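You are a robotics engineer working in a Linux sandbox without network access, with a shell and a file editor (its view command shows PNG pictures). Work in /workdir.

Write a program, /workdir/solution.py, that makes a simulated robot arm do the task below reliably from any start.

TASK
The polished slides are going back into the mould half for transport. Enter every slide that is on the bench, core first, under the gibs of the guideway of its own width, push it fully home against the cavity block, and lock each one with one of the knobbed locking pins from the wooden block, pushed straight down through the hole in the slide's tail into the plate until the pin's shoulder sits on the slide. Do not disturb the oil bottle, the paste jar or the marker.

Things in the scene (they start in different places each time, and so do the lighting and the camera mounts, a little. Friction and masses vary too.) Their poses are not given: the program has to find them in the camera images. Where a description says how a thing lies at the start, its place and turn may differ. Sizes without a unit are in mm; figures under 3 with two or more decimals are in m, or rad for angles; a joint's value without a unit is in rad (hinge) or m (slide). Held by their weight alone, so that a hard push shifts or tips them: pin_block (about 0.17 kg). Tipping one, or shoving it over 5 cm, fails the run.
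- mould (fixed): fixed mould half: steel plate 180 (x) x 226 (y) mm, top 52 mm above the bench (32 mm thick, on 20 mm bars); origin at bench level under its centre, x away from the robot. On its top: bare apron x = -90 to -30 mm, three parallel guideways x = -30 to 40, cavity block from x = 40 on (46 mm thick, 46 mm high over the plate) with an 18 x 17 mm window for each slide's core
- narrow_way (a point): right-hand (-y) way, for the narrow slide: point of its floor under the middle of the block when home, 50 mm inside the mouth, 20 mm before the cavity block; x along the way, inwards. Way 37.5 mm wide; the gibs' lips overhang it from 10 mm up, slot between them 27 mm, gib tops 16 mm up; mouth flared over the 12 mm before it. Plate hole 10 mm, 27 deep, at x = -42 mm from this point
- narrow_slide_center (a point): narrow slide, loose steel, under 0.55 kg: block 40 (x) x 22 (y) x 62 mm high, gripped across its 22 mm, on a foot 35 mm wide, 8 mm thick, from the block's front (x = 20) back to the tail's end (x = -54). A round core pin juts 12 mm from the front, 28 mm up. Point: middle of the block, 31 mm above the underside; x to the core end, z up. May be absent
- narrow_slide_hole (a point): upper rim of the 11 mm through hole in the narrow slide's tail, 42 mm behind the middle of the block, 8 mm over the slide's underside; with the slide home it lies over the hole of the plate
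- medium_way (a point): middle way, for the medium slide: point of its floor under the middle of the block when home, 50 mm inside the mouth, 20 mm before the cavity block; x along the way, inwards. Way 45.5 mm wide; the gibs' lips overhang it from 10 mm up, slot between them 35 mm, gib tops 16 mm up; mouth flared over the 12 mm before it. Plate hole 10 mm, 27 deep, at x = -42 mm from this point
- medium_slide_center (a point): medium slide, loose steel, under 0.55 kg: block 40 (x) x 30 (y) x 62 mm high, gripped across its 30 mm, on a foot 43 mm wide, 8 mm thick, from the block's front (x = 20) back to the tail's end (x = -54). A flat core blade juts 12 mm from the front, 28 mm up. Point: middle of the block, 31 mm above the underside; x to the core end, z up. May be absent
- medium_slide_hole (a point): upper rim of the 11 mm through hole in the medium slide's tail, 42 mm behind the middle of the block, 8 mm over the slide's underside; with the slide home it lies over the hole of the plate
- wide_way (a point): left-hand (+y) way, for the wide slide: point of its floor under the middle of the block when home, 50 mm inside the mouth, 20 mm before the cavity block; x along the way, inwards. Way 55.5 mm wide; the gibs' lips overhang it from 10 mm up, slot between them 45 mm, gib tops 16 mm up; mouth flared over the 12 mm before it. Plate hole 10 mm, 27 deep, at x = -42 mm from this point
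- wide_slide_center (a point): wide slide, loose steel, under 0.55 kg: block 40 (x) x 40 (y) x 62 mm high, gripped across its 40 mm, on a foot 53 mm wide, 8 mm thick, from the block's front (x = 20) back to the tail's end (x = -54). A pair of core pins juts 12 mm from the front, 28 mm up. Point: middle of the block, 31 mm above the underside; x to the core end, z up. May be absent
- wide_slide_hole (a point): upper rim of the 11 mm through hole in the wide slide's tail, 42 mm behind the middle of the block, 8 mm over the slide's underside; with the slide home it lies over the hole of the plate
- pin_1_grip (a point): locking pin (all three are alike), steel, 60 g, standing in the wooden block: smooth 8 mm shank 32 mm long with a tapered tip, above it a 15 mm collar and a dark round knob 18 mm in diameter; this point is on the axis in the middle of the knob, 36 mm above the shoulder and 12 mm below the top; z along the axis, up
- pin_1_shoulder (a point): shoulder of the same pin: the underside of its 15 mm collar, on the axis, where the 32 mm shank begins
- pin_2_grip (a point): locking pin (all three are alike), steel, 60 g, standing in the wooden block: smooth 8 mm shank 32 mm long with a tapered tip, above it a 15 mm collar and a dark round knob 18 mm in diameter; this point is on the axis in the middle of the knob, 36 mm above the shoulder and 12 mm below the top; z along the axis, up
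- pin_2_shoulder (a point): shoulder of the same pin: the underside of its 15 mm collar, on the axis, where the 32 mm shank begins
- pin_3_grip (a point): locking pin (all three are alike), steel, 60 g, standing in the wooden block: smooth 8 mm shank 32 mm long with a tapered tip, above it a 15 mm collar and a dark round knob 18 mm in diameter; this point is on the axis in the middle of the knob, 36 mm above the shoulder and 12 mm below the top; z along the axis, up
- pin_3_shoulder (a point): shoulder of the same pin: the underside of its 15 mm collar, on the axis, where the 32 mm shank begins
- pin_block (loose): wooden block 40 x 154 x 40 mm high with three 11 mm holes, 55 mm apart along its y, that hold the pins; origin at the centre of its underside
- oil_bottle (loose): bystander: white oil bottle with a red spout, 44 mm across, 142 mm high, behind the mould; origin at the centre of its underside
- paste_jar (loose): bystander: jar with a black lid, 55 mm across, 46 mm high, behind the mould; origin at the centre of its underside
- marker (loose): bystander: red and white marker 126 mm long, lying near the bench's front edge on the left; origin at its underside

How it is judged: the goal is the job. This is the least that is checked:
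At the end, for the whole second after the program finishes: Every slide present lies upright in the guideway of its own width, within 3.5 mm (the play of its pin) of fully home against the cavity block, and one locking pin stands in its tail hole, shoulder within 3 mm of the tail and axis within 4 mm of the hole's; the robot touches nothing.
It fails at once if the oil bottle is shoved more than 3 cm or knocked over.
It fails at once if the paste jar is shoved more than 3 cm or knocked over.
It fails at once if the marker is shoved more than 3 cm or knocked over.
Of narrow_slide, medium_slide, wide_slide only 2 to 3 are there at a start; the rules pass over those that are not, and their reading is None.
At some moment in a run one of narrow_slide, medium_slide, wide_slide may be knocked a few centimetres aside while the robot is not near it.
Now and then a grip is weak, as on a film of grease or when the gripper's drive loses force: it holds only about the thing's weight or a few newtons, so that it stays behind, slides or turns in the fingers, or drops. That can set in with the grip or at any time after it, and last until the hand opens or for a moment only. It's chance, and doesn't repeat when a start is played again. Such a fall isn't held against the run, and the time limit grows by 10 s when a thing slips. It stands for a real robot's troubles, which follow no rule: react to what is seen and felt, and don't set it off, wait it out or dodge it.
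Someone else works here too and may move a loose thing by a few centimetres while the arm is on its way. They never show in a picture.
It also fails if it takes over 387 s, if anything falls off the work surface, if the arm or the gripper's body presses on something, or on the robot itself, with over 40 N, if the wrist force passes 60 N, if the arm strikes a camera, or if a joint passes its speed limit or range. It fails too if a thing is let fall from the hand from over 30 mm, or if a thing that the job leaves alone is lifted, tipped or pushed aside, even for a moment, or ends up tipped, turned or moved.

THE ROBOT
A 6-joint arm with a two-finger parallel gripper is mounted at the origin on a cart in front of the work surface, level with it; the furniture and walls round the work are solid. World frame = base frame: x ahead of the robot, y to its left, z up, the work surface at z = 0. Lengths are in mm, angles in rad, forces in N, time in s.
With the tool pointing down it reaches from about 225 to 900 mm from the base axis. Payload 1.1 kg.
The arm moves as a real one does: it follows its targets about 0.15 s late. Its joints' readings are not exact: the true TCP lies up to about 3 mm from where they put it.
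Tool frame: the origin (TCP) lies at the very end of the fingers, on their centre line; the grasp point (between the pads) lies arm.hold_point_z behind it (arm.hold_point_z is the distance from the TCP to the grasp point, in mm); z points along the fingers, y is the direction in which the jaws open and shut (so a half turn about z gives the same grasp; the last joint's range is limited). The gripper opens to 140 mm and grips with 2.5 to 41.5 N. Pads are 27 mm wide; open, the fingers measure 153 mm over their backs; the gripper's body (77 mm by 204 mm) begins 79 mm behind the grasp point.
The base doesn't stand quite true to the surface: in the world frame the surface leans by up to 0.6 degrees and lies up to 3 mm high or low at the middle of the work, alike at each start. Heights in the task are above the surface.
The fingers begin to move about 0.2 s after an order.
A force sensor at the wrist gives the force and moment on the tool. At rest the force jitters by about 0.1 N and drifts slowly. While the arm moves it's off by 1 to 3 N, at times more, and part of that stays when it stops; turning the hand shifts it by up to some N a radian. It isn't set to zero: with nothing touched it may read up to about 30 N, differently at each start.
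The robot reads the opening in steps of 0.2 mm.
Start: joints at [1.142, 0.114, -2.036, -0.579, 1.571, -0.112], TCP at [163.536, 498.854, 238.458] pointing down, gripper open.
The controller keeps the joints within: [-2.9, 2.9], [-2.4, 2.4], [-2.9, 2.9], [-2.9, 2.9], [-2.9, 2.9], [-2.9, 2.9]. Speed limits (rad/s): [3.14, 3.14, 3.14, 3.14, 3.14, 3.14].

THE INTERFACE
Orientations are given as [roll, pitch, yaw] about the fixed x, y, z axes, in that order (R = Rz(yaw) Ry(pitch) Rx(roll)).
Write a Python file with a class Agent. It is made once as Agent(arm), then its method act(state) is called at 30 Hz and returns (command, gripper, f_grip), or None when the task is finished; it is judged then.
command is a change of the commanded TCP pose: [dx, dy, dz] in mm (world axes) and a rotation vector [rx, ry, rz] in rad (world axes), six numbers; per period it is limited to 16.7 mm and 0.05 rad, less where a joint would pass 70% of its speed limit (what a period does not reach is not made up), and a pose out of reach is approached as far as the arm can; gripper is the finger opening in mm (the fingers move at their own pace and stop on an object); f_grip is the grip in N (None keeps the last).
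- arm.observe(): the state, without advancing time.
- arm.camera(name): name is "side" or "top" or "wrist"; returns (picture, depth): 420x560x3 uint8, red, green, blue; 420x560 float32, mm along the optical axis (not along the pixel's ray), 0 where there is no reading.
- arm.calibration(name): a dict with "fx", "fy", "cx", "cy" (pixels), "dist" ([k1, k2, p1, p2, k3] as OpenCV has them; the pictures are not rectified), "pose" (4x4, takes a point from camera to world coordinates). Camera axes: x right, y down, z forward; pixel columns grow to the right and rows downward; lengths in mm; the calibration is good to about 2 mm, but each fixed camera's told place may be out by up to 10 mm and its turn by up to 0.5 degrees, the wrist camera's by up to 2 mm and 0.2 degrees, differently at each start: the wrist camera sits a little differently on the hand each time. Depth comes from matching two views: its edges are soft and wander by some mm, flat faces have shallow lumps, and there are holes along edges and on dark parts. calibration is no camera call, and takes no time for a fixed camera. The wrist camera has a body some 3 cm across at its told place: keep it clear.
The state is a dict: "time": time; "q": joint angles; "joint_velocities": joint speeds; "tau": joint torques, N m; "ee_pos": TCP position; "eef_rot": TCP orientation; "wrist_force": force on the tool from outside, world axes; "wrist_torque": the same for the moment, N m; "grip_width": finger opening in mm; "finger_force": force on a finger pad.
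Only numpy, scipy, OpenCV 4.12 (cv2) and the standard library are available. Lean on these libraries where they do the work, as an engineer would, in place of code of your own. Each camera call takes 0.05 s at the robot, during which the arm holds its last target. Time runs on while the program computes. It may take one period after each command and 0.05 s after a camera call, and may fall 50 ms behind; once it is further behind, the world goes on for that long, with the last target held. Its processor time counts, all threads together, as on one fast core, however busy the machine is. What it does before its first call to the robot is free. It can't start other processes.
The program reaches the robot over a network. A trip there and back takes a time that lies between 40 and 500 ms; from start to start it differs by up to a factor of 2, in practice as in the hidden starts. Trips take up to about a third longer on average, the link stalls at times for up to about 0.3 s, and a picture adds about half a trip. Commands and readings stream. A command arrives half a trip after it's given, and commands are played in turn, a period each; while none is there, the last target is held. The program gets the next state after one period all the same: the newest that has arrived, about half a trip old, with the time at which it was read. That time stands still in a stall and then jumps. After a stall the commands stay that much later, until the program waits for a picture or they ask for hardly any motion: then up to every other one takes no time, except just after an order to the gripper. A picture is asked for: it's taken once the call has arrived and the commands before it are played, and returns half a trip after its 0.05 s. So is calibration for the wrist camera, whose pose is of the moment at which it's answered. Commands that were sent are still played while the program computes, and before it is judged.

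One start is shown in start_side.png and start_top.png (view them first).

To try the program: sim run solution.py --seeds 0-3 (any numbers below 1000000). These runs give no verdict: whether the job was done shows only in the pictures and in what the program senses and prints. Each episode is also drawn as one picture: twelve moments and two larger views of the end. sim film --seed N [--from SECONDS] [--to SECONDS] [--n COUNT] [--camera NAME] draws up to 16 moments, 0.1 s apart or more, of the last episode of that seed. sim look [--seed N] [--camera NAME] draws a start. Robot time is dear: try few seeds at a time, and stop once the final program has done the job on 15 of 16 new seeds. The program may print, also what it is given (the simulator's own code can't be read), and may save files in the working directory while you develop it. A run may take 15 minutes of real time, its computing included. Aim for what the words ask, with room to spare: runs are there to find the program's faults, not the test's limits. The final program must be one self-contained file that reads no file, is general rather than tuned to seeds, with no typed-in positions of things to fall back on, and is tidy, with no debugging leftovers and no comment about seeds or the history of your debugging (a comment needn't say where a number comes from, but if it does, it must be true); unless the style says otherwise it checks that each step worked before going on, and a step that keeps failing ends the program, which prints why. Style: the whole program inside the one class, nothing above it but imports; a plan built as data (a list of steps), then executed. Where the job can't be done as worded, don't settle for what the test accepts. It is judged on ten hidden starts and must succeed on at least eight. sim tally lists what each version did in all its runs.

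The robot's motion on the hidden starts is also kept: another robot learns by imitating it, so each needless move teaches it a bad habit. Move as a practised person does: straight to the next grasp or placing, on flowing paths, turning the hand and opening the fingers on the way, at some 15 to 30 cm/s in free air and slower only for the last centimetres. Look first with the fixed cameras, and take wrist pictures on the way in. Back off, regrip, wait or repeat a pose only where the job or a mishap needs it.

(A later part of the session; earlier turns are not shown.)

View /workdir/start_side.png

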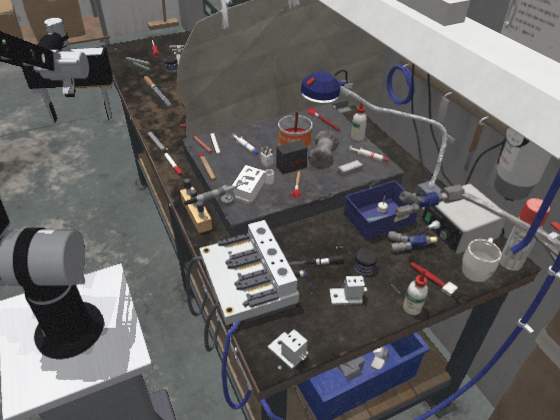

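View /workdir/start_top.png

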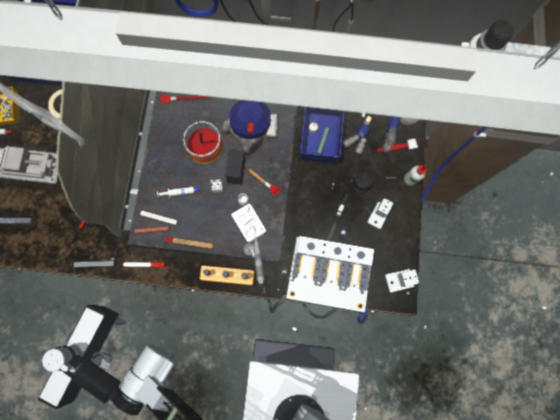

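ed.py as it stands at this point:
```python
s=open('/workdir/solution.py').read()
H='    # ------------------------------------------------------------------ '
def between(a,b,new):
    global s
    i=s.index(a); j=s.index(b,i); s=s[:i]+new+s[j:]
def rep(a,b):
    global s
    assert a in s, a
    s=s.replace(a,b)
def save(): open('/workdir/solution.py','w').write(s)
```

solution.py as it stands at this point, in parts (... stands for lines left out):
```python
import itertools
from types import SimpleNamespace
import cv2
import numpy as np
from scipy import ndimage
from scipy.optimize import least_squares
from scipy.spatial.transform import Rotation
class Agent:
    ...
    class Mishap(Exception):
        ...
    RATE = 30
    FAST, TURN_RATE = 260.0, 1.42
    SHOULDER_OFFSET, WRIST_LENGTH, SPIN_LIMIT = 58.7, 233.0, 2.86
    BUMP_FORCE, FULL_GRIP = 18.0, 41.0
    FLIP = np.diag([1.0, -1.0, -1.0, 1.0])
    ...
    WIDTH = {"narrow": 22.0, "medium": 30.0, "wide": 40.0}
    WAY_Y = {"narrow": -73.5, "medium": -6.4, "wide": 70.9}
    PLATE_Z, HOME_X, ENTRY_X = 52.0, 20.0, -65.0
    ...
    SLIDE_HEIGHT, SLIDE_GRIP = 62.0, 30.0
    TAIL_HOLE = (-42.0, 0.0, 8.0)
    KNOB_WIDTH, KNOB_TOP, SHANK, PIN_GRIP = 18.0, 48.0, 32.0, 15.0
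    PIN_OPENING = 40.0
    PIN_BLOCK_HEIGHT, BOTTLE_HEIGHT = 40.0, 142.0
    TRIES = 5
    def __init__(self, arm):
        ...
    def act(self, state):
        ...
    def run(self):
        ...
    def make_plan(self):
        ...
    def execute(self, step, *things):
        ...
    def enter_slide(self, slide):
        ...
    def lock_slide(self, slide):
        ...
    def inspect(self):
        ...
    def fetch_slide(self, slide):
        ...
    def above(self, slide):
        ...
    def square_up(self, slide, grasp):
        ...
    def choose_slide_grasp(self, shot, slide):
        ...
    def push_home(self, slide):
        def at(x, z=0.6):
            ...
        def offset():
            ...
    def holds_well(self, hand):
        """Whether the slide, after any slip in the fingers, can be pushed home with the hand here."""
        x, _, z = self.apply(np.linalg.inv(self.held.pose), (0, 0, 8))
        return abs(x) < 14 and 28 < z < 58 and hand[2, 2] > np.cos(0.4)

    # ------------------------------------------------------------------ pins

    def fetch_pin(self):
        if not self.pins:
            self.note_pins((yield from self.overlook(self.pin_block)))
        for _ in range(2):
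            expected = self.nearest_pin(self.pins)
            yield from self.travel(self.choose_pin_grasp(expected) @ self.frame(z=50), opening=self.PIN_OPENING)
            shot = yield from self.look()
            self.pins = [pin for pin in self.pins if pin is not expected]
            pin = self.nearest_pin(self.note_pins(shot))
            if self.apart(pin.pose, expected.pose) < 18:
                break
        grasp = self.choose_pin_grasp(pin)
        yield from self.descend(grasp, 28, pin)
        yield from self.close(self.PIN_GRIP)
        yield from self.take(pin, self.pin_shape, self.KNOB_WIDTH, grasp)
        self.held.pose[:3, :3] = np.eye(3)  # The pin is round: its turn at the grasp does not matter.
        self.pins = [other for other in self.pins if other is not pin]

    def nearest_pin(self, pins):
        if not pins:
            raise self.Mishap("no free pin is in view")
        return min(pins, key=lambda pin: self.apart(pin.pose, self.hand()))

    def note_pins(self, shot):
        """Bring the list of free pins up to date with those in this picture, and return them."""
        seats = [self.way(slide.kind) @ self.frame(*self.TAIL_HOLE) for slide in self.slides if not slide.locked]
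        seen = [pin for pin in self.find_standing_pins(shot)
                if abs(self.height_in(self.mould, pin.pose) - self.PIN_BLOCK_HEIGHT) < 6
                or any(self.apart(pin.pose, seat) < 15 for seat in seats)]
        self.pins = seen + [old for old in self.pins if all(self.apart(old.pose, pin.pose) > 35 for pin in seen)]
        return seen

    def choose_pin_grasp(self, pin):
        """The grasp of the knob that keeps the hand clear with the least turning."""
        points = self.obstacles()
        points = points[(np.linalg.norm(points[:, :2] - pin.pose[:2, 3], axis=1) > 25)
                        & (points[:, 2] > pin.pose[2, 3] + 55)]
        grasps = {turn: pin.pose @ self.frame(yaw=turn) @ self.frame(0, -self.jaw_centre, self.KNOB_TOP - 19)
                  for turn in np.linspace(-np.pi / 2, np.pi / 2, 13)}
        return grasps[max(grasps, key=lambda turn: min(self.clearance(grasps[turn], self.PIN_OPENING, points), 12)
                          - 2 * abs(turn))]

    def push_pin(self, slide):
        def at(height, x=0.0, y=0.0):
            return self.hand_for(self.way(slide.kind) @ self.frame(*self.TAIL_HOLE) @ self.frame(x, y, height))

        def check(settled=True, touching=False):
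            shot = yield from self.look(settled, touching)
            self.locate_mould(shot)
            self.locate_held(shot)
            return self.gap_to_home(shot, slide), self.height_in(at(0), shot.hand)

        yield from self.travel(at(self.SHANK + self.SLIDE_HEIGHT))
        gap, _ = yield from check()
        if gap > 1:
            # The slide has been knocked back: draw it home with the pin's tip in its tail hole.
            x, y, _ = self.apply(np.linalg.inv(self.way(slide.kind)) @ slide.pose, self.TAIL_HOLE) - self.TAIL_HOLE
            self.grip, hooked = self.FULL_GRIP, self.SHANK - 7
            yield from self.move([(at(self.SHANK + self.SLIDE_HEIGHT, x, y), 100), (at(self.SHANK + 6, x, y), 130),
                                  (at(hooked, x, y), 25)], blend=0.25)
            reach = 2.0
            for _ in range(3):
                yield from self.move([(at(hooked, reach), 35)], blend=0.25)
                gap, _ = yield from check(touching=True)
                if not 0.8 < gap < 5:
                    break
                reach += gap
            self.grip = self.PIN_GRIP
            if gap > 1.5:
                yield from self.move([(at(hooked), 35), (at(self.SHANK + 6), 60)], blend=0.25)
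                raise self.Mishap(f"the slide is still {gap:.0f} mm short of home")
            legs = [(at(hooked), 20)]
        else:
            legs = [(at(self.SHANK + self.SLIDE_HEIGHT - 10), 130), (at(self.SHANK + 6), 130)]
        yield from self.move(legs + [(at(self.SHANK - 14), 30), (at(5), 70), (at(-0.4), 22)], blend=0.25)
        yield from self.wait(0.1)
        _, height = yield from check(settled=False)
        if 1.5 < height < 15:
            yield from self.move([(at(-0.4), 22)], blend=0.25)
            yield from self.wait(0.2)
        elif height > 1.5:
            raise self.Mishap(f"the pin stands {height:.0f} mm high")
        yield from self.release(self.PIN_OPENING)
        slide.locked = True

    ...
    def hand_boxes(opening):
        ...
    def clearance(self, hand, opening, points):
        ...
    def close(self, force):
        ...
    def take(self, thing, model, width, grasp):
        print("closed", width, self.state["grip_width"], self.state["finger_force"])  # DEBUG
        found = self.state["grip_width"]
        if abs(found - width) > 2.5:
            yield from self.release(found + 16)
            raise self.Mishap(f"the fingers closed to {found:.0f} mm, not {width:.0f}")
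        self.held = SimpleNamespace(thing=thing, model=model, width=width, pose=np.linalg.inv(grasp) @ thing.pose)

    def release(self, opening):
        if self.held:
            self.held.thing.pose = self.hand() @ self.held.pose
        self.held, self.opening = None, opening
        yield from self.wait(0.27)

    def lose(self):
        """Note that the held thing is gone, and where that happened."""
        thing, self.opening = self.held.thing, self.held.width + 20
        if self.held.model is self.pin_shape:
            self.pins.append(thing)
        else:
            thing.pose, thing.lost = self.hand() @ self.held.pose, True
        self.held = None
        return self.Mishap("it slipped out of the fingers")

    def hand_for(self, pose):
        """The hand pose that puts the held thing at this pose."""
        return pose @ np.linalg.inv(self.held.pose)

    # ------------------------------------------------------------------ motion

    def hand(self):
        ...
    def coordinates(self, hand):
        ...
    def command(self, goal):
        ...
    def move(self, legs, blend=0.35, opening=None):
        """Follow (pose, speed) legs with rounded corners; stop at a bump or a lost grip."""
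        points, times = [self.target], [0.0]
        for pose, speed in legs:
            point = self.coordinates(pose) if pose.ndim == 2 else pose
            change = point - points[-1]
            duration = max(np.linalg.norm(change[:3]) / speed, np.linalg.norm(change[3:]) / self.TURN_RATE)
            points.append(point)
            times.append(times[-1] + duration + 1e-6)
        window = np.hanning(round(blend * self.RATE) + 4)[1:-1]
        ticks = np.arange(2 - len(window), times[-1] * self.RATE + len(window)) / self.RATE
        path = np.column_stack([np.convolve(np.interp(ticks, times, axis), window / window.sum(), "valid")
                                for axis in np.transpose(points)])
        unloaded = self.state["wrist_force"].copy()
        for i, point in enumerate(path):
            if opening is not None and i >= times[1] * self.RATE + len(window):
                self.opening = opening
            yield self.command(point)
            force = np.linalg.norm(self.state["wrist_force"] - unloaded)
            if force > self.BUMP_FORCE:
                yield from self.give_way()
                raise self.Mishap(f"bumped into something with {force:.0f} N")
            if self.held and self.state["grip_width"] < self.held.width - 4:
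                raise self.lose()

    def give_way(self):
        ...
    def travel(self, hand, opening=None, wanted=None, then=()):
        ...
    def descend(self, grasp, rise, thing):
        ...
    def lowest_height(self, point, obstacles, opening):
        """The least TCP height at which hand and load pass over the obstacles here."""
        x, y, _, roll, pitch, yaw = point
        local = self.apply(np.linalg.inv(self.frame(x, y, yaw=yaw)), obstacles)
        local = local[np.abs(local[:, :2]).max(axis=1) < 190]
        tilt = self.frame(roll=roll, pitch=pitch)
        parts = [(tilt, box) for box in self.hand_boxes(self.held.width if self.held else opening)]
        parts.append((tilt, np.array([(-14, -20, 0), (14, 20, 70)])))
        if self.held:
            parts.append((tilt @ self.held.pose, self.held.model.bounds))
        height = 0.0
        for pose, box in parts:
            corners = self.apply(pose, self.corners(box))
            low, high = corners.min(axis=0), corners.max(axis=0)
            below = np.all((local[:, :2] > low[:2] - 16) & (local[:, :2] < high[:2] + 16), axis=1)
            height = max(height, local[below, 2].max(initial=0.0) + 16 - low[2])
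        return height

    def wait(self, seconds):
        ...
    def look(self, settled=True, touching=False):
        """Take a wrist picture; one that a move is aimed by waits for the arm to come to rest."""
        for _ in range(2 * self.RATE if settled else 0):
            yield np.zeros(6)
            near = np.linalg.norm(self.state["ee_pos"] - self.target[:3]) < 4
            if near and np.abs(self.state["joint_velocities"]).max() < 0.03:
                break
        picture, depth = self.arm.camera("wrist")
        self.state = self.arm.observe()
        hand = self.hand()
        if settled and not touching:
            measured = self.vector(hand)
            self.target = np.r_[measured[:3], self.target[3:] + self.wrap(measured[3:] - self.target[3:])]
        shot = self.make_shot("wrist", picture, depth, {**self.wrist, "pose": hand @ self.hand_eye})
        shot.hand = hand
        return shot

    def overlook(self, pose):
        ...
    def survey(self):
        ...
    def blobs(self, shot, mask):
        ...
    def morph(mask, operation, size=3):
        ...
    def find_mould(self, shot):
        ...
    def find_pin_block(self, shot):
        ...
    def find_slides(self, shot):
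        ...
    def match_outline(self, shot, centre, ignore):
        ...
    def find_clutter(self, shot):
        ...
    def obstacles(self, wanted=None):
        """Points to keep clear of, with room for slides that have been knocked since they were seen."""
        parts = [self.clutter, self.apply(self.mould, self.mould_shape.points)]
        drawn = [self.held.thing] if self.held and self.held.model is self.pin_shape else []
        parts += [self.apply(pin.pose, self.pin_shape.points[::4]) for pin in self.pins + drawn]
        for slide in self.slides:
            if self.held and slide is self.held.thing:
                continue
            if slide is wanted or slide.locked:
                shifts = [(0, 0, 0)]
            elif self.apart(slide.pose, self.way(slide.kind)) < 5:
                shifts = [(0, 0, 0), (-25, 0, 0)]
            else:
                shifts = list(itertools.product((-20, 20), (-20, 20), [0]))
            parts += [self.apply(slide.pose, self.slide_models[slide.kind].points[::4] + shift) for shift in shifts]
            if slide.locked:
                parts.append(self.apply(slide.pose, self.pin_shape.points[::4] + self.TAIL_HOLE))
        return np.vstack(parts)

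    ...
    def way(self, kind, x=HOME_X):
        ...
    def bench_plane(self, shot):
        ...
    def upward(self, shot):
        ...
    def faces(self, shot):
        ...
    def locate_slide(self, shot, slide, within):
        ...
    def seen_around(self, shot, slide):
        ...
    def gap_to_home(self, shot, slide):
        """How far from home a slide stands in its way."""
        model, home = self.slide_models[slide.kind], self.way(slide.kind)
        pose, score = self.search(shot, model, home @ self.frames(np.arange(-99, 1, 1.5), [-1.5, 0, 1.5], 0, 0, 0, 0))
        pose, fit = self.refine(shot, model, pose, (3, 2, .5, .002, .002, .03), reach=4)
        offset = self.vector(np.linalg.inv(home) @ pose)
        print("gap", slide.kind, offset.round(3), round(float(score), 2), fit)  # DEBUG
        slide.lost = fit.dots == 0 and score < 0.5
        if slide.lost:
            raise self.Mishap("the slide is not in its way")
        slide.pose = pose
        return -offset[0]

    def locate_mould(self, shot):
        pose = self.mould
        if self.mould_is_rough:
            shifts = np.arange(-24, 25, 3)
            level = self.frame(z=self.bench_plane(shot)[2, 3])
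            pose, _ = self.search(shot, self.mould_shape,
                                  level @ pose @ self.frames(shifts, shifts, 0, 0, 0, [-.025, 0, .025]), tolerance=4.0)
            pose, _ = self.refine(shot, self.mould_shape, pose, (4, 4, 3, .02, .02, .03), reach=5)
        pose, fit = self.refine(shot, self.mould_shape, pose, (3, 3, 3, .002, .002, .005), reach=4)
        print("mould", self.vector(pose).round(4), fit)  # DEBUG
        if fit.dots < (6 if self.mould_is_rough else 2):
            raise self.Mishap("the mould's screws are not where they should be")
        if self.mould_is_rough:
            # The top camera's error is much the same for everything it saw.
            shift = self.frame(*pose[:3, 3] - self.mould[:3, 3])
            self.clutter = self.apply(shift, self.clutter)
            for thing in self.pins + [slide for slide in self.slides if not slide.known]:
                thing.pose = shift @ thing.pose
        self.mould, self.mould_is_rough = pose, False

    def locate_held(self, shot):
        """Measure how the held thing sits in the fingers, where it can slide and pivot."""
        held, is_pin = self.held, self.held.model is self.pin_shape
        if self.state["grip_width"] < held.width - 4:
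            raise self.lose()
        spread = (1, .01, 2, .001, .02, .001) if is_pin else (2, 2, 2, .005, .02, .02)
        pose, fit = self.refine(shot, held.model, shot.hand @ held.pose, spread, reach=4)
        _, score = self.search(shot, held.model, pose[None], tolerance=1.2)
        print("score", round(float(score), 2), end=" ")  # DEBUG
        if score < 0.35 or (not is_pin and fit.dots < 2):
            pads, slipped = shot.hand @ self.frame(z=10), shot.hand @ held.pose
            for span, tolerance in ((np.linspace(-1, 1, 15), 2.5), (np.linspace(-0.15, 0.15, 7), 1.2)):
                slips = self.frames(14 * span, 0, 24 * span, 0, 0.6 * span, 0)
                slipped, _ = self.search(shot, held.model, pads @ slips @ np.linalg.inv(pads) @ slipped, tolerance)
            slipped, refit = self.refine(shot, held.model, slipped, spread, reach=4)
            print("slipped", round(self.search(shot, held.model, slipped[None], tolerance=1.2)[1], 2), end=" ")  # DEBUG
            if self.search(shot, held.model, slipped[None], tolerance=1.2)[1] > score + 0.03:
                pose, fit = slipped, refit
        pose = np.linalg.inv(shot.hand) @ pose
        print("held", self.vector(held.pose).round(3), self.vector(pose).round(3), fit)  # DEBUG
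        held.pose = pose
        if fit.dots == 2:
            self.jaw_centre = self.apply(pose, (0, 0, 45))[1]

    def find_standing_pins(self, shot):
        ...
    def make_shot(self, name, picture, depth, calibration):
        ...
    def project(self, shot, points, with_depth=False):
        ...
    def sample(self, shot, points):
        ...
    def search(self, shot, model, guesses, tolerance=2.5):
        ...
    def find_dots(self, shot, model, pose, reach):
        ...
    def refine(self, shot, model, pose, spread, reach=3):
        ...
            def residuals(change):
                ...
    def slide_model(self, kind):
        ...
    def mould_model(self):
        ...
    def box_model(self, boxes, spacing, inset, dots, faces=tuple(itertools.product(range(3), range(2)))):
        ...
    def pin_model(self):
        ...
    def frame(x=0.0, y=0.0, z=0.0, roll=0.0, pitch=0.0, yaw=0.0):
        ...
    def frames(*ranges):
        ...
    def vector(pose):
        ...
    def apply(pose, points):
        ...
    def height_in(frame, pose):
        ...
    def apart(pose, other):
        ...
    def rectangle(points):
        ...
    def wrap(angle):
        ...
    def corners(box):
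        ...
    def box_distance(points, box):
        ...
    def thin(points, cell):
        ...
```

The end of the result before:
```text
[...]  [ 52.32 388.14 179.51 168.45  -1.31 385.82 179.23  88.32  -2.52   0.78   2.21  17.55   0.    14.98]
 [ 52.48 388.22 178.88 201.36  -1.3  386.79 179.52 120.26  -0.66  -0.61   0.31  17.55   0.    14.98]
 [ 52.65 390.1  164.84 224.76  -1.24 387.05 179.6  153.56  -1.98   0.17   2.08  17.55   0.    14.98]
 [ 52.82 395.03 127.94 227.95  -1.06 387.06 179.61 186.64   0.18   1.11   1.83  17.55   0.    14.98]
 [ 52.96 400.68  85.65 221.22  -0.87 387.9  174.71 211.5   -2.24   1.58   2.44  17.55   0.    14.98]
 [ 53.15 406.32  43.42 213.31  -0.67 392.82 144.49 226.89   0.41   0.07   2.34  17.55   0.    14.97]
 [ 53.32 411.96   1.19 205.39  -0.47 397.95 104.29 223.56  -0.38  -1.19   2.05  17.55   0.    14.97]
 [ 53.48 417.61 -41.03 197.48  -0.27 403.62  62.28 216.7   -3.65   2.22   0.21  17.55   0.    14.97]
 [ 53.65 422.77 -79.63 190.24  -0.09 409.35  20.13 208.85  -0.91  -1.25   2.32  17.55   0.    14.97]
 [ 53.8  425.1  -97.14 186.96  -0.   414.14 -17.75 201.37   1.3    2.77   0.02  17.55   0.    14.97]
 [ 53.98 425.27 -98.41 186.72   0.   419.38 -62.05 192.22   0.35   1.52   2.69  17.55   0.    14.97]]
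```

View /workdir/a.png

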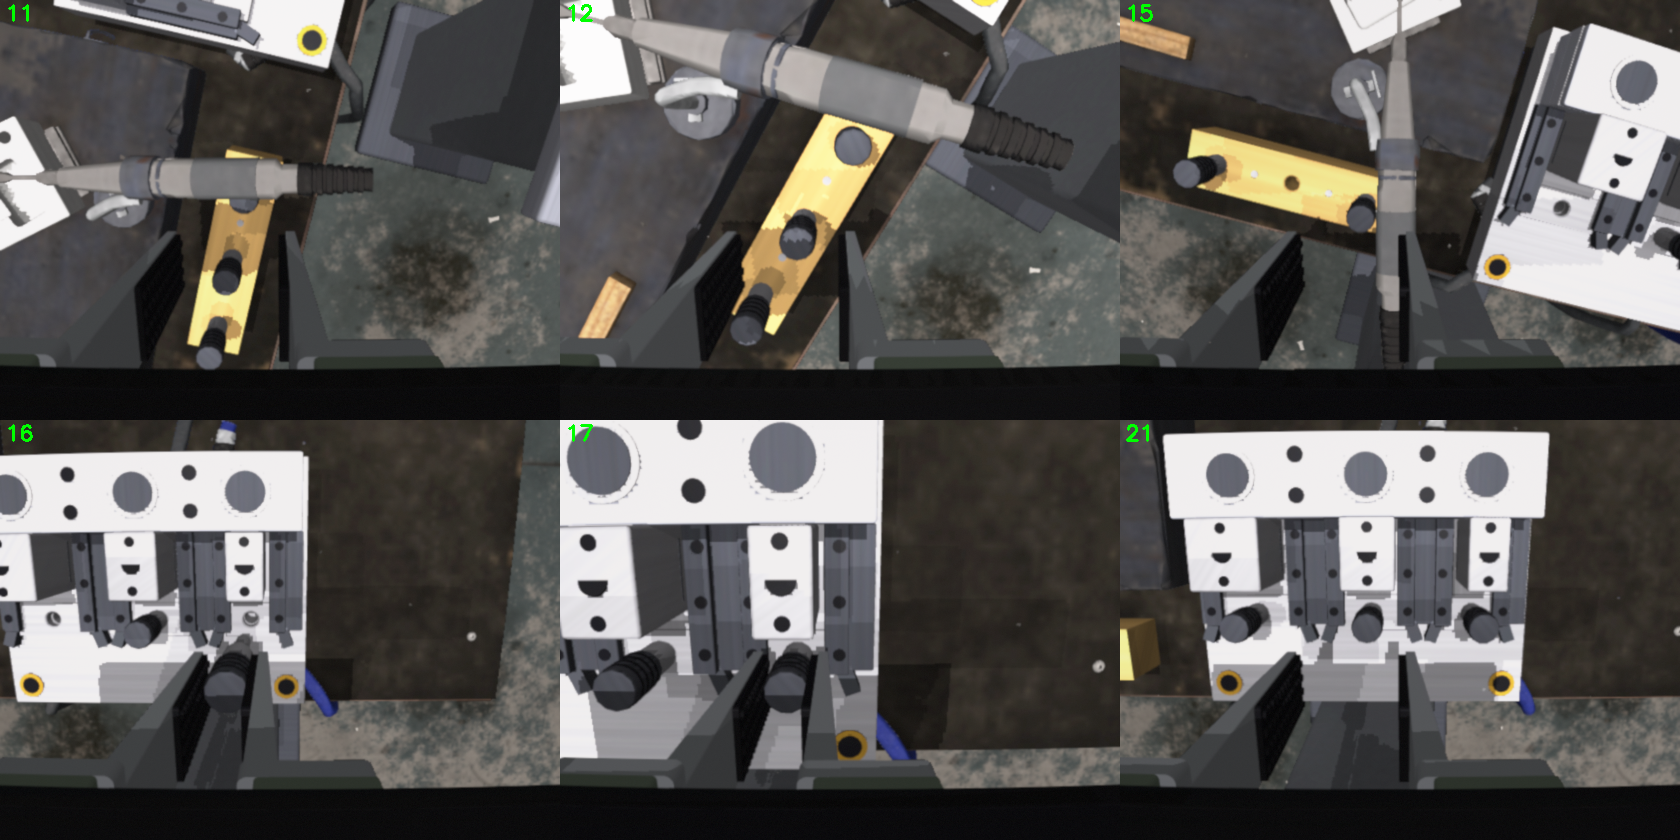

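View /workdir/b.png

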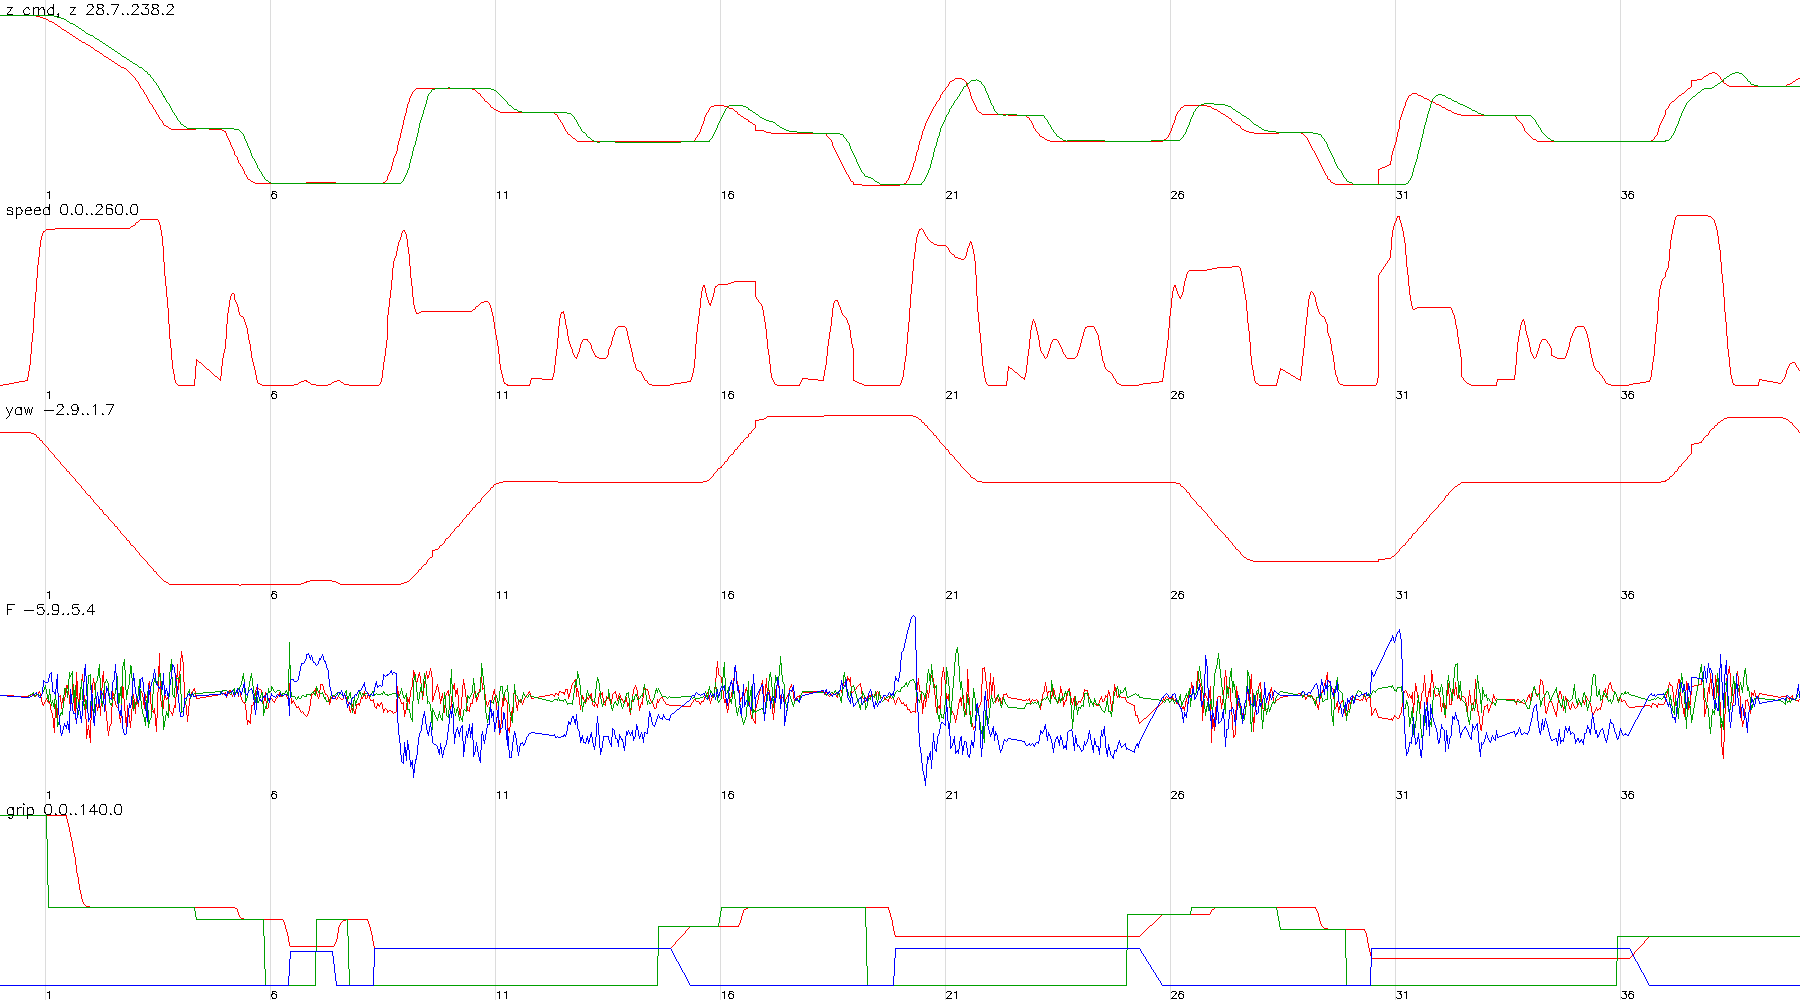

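```bash
cd /workdir; python3 - <<'E'
from ed import *
between('    def fetch_pin','    def note_pins','''    def fetch_pin(self):
        if not self.pins:
            self.note_pins((yield from self.overlook(self.pin_block)))
        pins, keep_to = self.pins, None
        for _ in range(2):
            expected, grasp = self.choose_pin_grasp(pins, keep_to)
            yield from self.travel(grasp @ self.frame(z=50), opening=self.PIN_OPENING)
            shot = yield from self.look()
            self.pins = [pin for pin in self.pins if pin is not expected]
            pins, keep_to = self.note_pins(shot), shot.hand
            pin, grasp = self.choose_pin_grasp(pins, keep_to)
            if self.apart(pin.pose, expected.pose) < 18:
                break
        yield from self.descend(grasp, 28, pin)
        yield from self.close(self.PIN_GRIP)
        # The pin is round, so its frame may be turned to face the way the hand does.
        pin.pose = pin.pose @ self.frame(yaw=self.vector(np.linalg.inv(pin.pose) @ grasp)[5])
        yield from self.take(pin, self.pin_shape, self.KNOB_WIDTH, grasp)
        self.pins = [other for other in self.pins if other is not pin]

''')
between('    def choose_pin_grasp','    def push_pin','''    def choose_pin_grasp(self, pins, keep_to):
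        """The pin, and the grasp of its knob, that keep the hand clear with the least travel and turning."""
        if not pins:
            raise self.Mishap("no free pin is in view")
        obstacles, options = self.obstacles(), []
        for pin in pins:
            local = obstacles - pin.pose[:3, 3]
            points = obstacles[(np.linalg.norm(local[:, :2], axis=1) < 140) & (local[:, 2] > self.KNOB_TOP + 8)]
            upright = self.frame(*pin.pose[:3, 3] - self.mould[:3, 3]) @ self.mould
            for turn, lean in itertools.product(np.linspace(-np.pi / 2, np.pi / 2, 13), (0, -0.17, -0.3)):
                grasp = (upright @ self.frame(z=self.KNOB_TOP - 11, pitch=lean, yaw=turn)
                         @ self.frame(0, -self.jaw_centre, -8))
                merit = min(self.clearance(grasp, self.PIN_OPENING, points), 10) - 2 * abs(turn) + 10 * lean
                merit -= (0.04 if keep_to is None else 0.2) * self.apart(pin.pose, self.hand())
                if keep_to is not None:
                    merit -= 10 * np.linalg.norm(grasp[:3, 0] - keep_to[:3, 0])
                options.append((merit, pin, grasp))
        best = max(options, key=lambda option: option[0])  # DEBUG
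        print("pin grasp", self.vector(best[2]).round(2), round(self.clearance(best[2], 40, obstacles[obstacles[:, 2] > 96]), 1))  # DEBUG
        return max(options, key=lambda option: option[0])[1:]

''')
rep("reach = 2.0","reach = 3.3"); rep("if not 0.8 < gap < 5:","if not 0.6 < gap < 5:")
rep("shifts = [(0, 0, 0), (-25, 0, 0)]","shifts = [(0, 0, 0), (-25, 0, 0), (-50, 0, 0)]")
rep('''        self.held = SimpleNamespace(thing=thing, model=model, width=width, pose=np.linalg.inv(grasp) @ thing.pose)
''','''        self.held = SimpleNamespace(thing=thing, model=model, width=width, taken_at=self.target,
                                    pose=np.linalg.inv(grasp) @ thing.pose)

    def watch_grip(self):
        """Give up a grip that is lost, or that goes slack while the thing can still be put back."""
        held = self.held
        if self.state["grip_width"] < held.width - 4:
            self.held, self.opening = None, held.width + 20
            if held.model is self.pin_shape:
                self.pins.append(held.thing)
            else:
                held.thing.pose, held.thing.lost = self.hand() @ held.pose, True
            raise self.Mishap("it slipped out of the fingers")
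        if self.state["finger_force"] < 0.3 * self.grip and np.linalg.norm(self.target[:3] - held.taken_at[:3]) < 10:
            self.held = None
            yield from self.move([(held.taken_at, 60)], blend=0.2)
            yield from self.release(held.width + 16)
            if held.model is self.pin_shape:
                self.pins.append(held.thing)
            raise self.Mishap("the grip went slack")
''')
between('    def lose(self)','    def hand_for','')
rep('''            if self.held and self.state["grip_width"] < self.held.width - 4:
                raise self.lose()
''','''            if self.held:
                yield from self.watch_grip()
''')
rep('''        if self.state["grip_width"] < held.width - 4:
            raise self.lose()
''','')
rep('''        hand = self.hand()
        if settled and''','''        if self.held:
            yield from self.watch_grip()
        hand = self.hand()
        if settled and''')
rep('''        spread = (1, .01, 2, .001, .02, .001) if is_pin else (2, 2, 2, .005, .02, .02)
''','''        spread = np.array((1, .01, 2, .001, .005, .001) if is_pin else (2, 2, 2, .005, .02, .02))
''')
rep("self.refine(shot, held.model, slipped, spread, reach=4)","self.refine(shot, held.model, slipped, spread * (2, 1, 1, 1, 4, 1), reach=4)")
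between('        offset = self.vector(np.linalg.inv(home) @ pose)\n','    def locate_mould','''        print("gap", slide.kind, self.vector(np.linalg.inv(home) @ pose).round(3), round(float(score), 2), fit)  # DEBUG
        if fit.dots or score > 0.55:
            slide.pose = pose
        else:
            self.locate_slide(shot, slide, within=130)
        x, y, z = (np.linalg.inv(home) @ slide.pose)[:3, 3]
        if abs(y) > 8 or abs(z) > 4:
            raise self.Mishap("the slide is not in its way")
        return -x

''')
save()
E
cat > hook2.py <<'E'

_B2=Agent
class Agent(_B2):
    n=0; t0=1e9; m=0
    def take(s,thing,model,width,grasp):
        yield from super().take(thing,model,width,grasp)
        r=np.random.default_rng()
        if width>19:
            s.n+=1
            if s.n==1: s.t0=s.state['time']+r.uniform(.7,2.0)
        else:
            s.m+=1
            if s.m==1: s.grip0=True; s.t0=s.state['time']+r.uniform(.7,2.6)
    k=0
    def act(s,st):
        r=super().act(st)
        if r is None: return r
        if st['time']>s.t0: s.t0=1e9; s.k=4; print('HOOK drop at',st['time'],s.target.round(1))
        if s.k and s.held: s.k-=1; return r[0],s.held.width+1.5,r[2]
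        return r
E
cat solution.py rec.py hook2.py > dev2.py
sim run dev2.py --seeds 8,18,21,23 > h2.log 2>&1; grep -vE "mould \[|^    (knob|gap|score)" h2.log
```

```text
seed 8: ran (16.73 s, 0.72 s of it while the program computed)
  peaks (forces smoothed over 0.04 s; joint_speed as a share of its limit): {'wrist_N': 5.46, 'joint_speed': 0.47}
  printed:
    d/s219937157.pk
    [0] 0.0 [1] 4.9 [(0.37, 'wide'), (0.39, 'wide'), (0.53, 'medium'), (0.7, 'wide')] slide wide [ 4.686  1.561 -3.397 -0.006 -0.002  0.019] namespace(dots=2)
    grasp 33.8 closed 40.0 39.852 29.99507635831833
    HOOK drop at 7.8833 [540.9  46.4 148.1  -0.   -0.    0.7]
    At 9 s, enter_slide: it slipped out of the fingers
    [2] 10.4 [(0.37, 'wide'), (0.39, 'wide'), (0.41, 'wide'), (0.68, 'wide')] slide wide [  2.895  11.663 -52.322  -0.345   0.006  -0.321] namespace(dots=2)
    [3] 12.2 [(0.33, 'wide'), (0.38, 'wide'), (0.39, 'wide'), (0.65, 'wide')] slide wide [-0.107  0.    -0.068 -0.002 -0.    -0.003] namespace(dots=2)
    At 12 s, enter_slide: the slide has fallen over
    [4] 13.2 [(0.33, 'wide'), (0.39, 'wide'), (0.4, 'wide'), (0.63, 'wide')] slide wide [-0.037  0.286  0.106  0.005  0.    -0.002] namespace(dots=2)
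    At 13 s, enter_slide: the slide has fallen over
    [5] 14.2 [(0.35, 'wide'), (0.39, 'wide'), (0.41, 'wide'), (0.66, 'wide')] slide wide [ 0.013 -0.149  0.167 -0.001  0.001 -0.002] namespace(dots=2)
    At 14 s, enter_slide: the slide has fallen over
    [6] 15.2 [(0.35, 'wide'), (0.37, 'wide'), (0.38, 'wide'), (0.64, 'wide')] slide wide [ 0.041  0.047 -0.173 -0.001 -0.003 -0.002] namespace(dots=2)
    At 15 s, enter_slide: the slide has fallen over
    Stopped: enter_slide: the slide has fallen over (5 tries)
seed 18: ran (16.57 s, 0.72 s of it while the program computed)
  peaks (forces smoothed over 0.04 s; joint_speed as a share of its limit): {'wrist_N': 3.42, 'joint_speed': 0.22}; upsets: ['narrow_slide was moved 35 mm at 3.5 s', 'narrow_slide knocked at 11.5 s']
  printed:
    d/s219937036.pk
    [0] 0.0 [1] 4.7 [(0.26, 'medium'), (0.51, 'narrow'), (0.54, 'narrow'), (0.71, 'narrow')] slide narrow [26.493  1.272 -1.409  0.006 -0.003 -0.045] namespace(dots=2)
    [2] 6.1 [(-0.15, 'narrow'), (0.47, 'narrow'), (0.48, 'narrow'), (0.71, 'narrow')] slide narrow [ 0.459  0.38   0.561  0.    -0.004  0.001] namespace(dots=2)
    grasp 35.0 closed 22.0 21.812 29.992645382881165
    HOOK drop at 9.3833 [487.1 -50.5 139.6   0.   -0.   -0.1]
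    At 11 s, enter_slide: it slipped out of the fingers
    [3] 12.2 [(-0.03, 'narrow'), (-0.02, 'narrow'), (0.02, 'narrow'), (0.26, 'narrow')] At 12 s, enter_slide: the slide is not in view
    [4] 13.2 [(0.04, 'narrow'), (0.1, 'narrow'), (0.11, 'narrow'), (0.34, 'narrow')] At 13 s, enter_slide: the slide is not in view
    [5] 14.2 [(-0.0, 'narrow'), (0.05, 'narrow'), (0.11, 'narrow'), (0.11, 'narrow')] At 14 s, enter_slide: the slide is not in view
    [6] 15.1 [(-0.02, 'narrow'), (0.1, 'narrow'), (0.11, 'narrow'), (0.3, 'narrow')] At 15 s, enter_slide: the slide is not in view
    Stopped: enter_slide: the slide is not in view (5 tries)
seed 21: ran (16.99 s, 0.74 s of it while the program computed)
  peaks (forces smoothed over 0.04 s; joint_speed as a share of its limit): {'wrist_N': 4.34, 'joint_speed': 0.43}
  printed:
    d/s219936995.pk
    [0] 0.0 [1] 4.8 [(0.1, 'narrow'), (0.1, 'narrow'), (0.51, 'medium'), (0.68, 'wide')] slide wide [11.455 -4.427 -2.71  -0.004  0.005 -0.053] namespace(dots=2)
    grasp 4.9 closed 40.0 39.852 29.99907374382019
    HOOK drop at 7.8583 [666.9  -1.5 149.6  -0.    0.   -2.3]
    At 9 s, enter_slide: it slipped out of the fingers
    [2] 10.4 [(0.42, 'wide'), (0.54, 'wide'), (0.54, 'wide'), (0.61, 'wide')] slide wide [  18.293   12.433 -100.568   -0.03     1.166    0.134] namespace(dots=1)
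    [3] 12.3 [(-0.02, 'wide'), (0.28, 'wide'), (0.29, 'wide'), (0.6, 'wide')] slide wide [0.385 0.697 0.175 0.009 0.001 0.005] namespace(dots=2)
    At 12 s, enter_slide: the slide has fallen over
    [4] 13.5 [(-0.04, 'wide'), (0.32, 'wide'), (0.34, 'wide'), (0.67, 'wide')] slide wide [-0.298 -0.13  -0.016 -0.005  0.002 -0.   ] namespace(dots=2)
    At 14 s, enter_slide: the slide has fallen over
    [5] 14.5 [(-0.03, 'wide'), (0.34, 'wide'), (0.35, 'wide'), (0.65, 'wide')] slide wide [ 0.195  0.218  0.116  0.006 -0.003 -0.002] namespace(dots=2)
    At 15 s, enter_slide: the slide has fallen over
    [6] 15.5 [(-0.02, 'wide'), (0.34, 'wide'), (0.4, 'wide'), (0.66, 'wide')] slide wide [-0.249  0.212 -0.109  0.002  0.001  0.001] namespace(dots=2)
    At 16 s, enter_slide: the slide has fallen over
    Stopped: enter_slide: the slide has fallen over (5 tries)
seed 23: ran (64.66 s, 1.79 s of it while the program computed)
  peaks (forces smoothed over 0.04 s; joint_speed as a share of its limit): {'wrist_N': 9.86, 'joint_speed': 0.54}; upsets: ['medium_slide was moved 27 mm at 3.1 s', 'wide_slide knocked at 32.9 s']
  printed:
    d/s219937045.pk
    [0] 0.0 [1] 4.7 [(0.52, 'medium'), (0.56, 'medium'), (0.59, 'narrow'), (0.75, 'medium')] slide medium [30.205  7.634 -2.067  0.003 -0.007  0.011] namespace(dots=2)
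    [2] 6.1 [(0.03, 'medium'), (0.44, 'medium'), (0.46, 'medium'), (0.74, 'medium')] slide medium [ 0.043 -0.095  0.486 -0.001 -0.001 -0.001] namespace(dots=2)
    grasp 23.1 closed 30.0 29.848 30.00080108642578
    HOOK drop at 9.2167 [584.8   2.1 148.3   0.   -0.    0.3]
    At 13 s, enter_slide: the slide stopped 86 mm short of home
    [5] 14.6 [(0.01, 'medium'), (0.37, 'medium'), (0.39, 'medium'), (0.71, 'medium')] slide medium [-0.213  0.164  0.088  0.    -0.003 -0.003] namespace(dots=2)
    grasp 30.2 closed 30.0 29.848 29.999284744262695
    [8] 23.2 [(-0.2, 'wide'), (-0.12, 'wide'), (-0.12, 'wide'), (0.68, 'wide')] slide wide [ 2.47  -0.151 -0.706  0.007 -0.001 -0.011] namespace(dots=2)
    grasp 28.6 closed 40.0 39.852 29.98972624540329
    pin grasp [387.83 246.77  66.17   0.     0.01  -0.9 ] 15.6
    [11] 33.5 knob [382.9 243.7  37.9] 16.0 16.2 0.74
    pin grasp [382.68 243.25  66.94   0.     0.01  -0.9 ] 16.5
    closed 18.0 17.548000000000002 14.997653514146805
    HOOK drop at 36.6583 [455.6  70.  210.4   0.    0.   -0.4]
    At 37 s, lock_slide: it slipped out of the fingers
    pin grasp [382.68 243.25  66.94   0.     0.01  -0.9 ] 16.5
    [12] 39.7 knob [487.1 187.5  15.3] 16.5 17.5 0.51
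    At 40 s, lock_slide: no free pin is in view
    pin grasp [382.84 297.48  67.27   0.01   0.    -0.11] 28.9
    [13] 41.7 knob [383.8 298.3  38.5] 15.4 16.2 0.74
    pin grasp [383.8  297.72  67.52   0.01   0.    -0.11] 28.9
    closed 18.0 17.548000000000002 14.99742329120636
    pin grasp [385.26 352.04  67.69   0.01   0.    -0.11] 101.1
    [16] 52.1 knob [384.4 352.9  38.4] 15.9 16.0 0.77
    pin grasp [384.35 352.38  67.38   0.01   0.    -0.11] 101.8
    closed 18.0 17.548000000000002 14.992521107196808
    All slides are home and locked.
seed 8 drawn, picture: /workdir/pics/film_43_8.png
seed 18 drawn, picture: /workdir/pics/film_43_18.png
seed 21 drawn, picture: /workdir/pics/film_43_21.png
seed 23 drawn, picture: /workdir/pics/film_43_23.png
4 run
```

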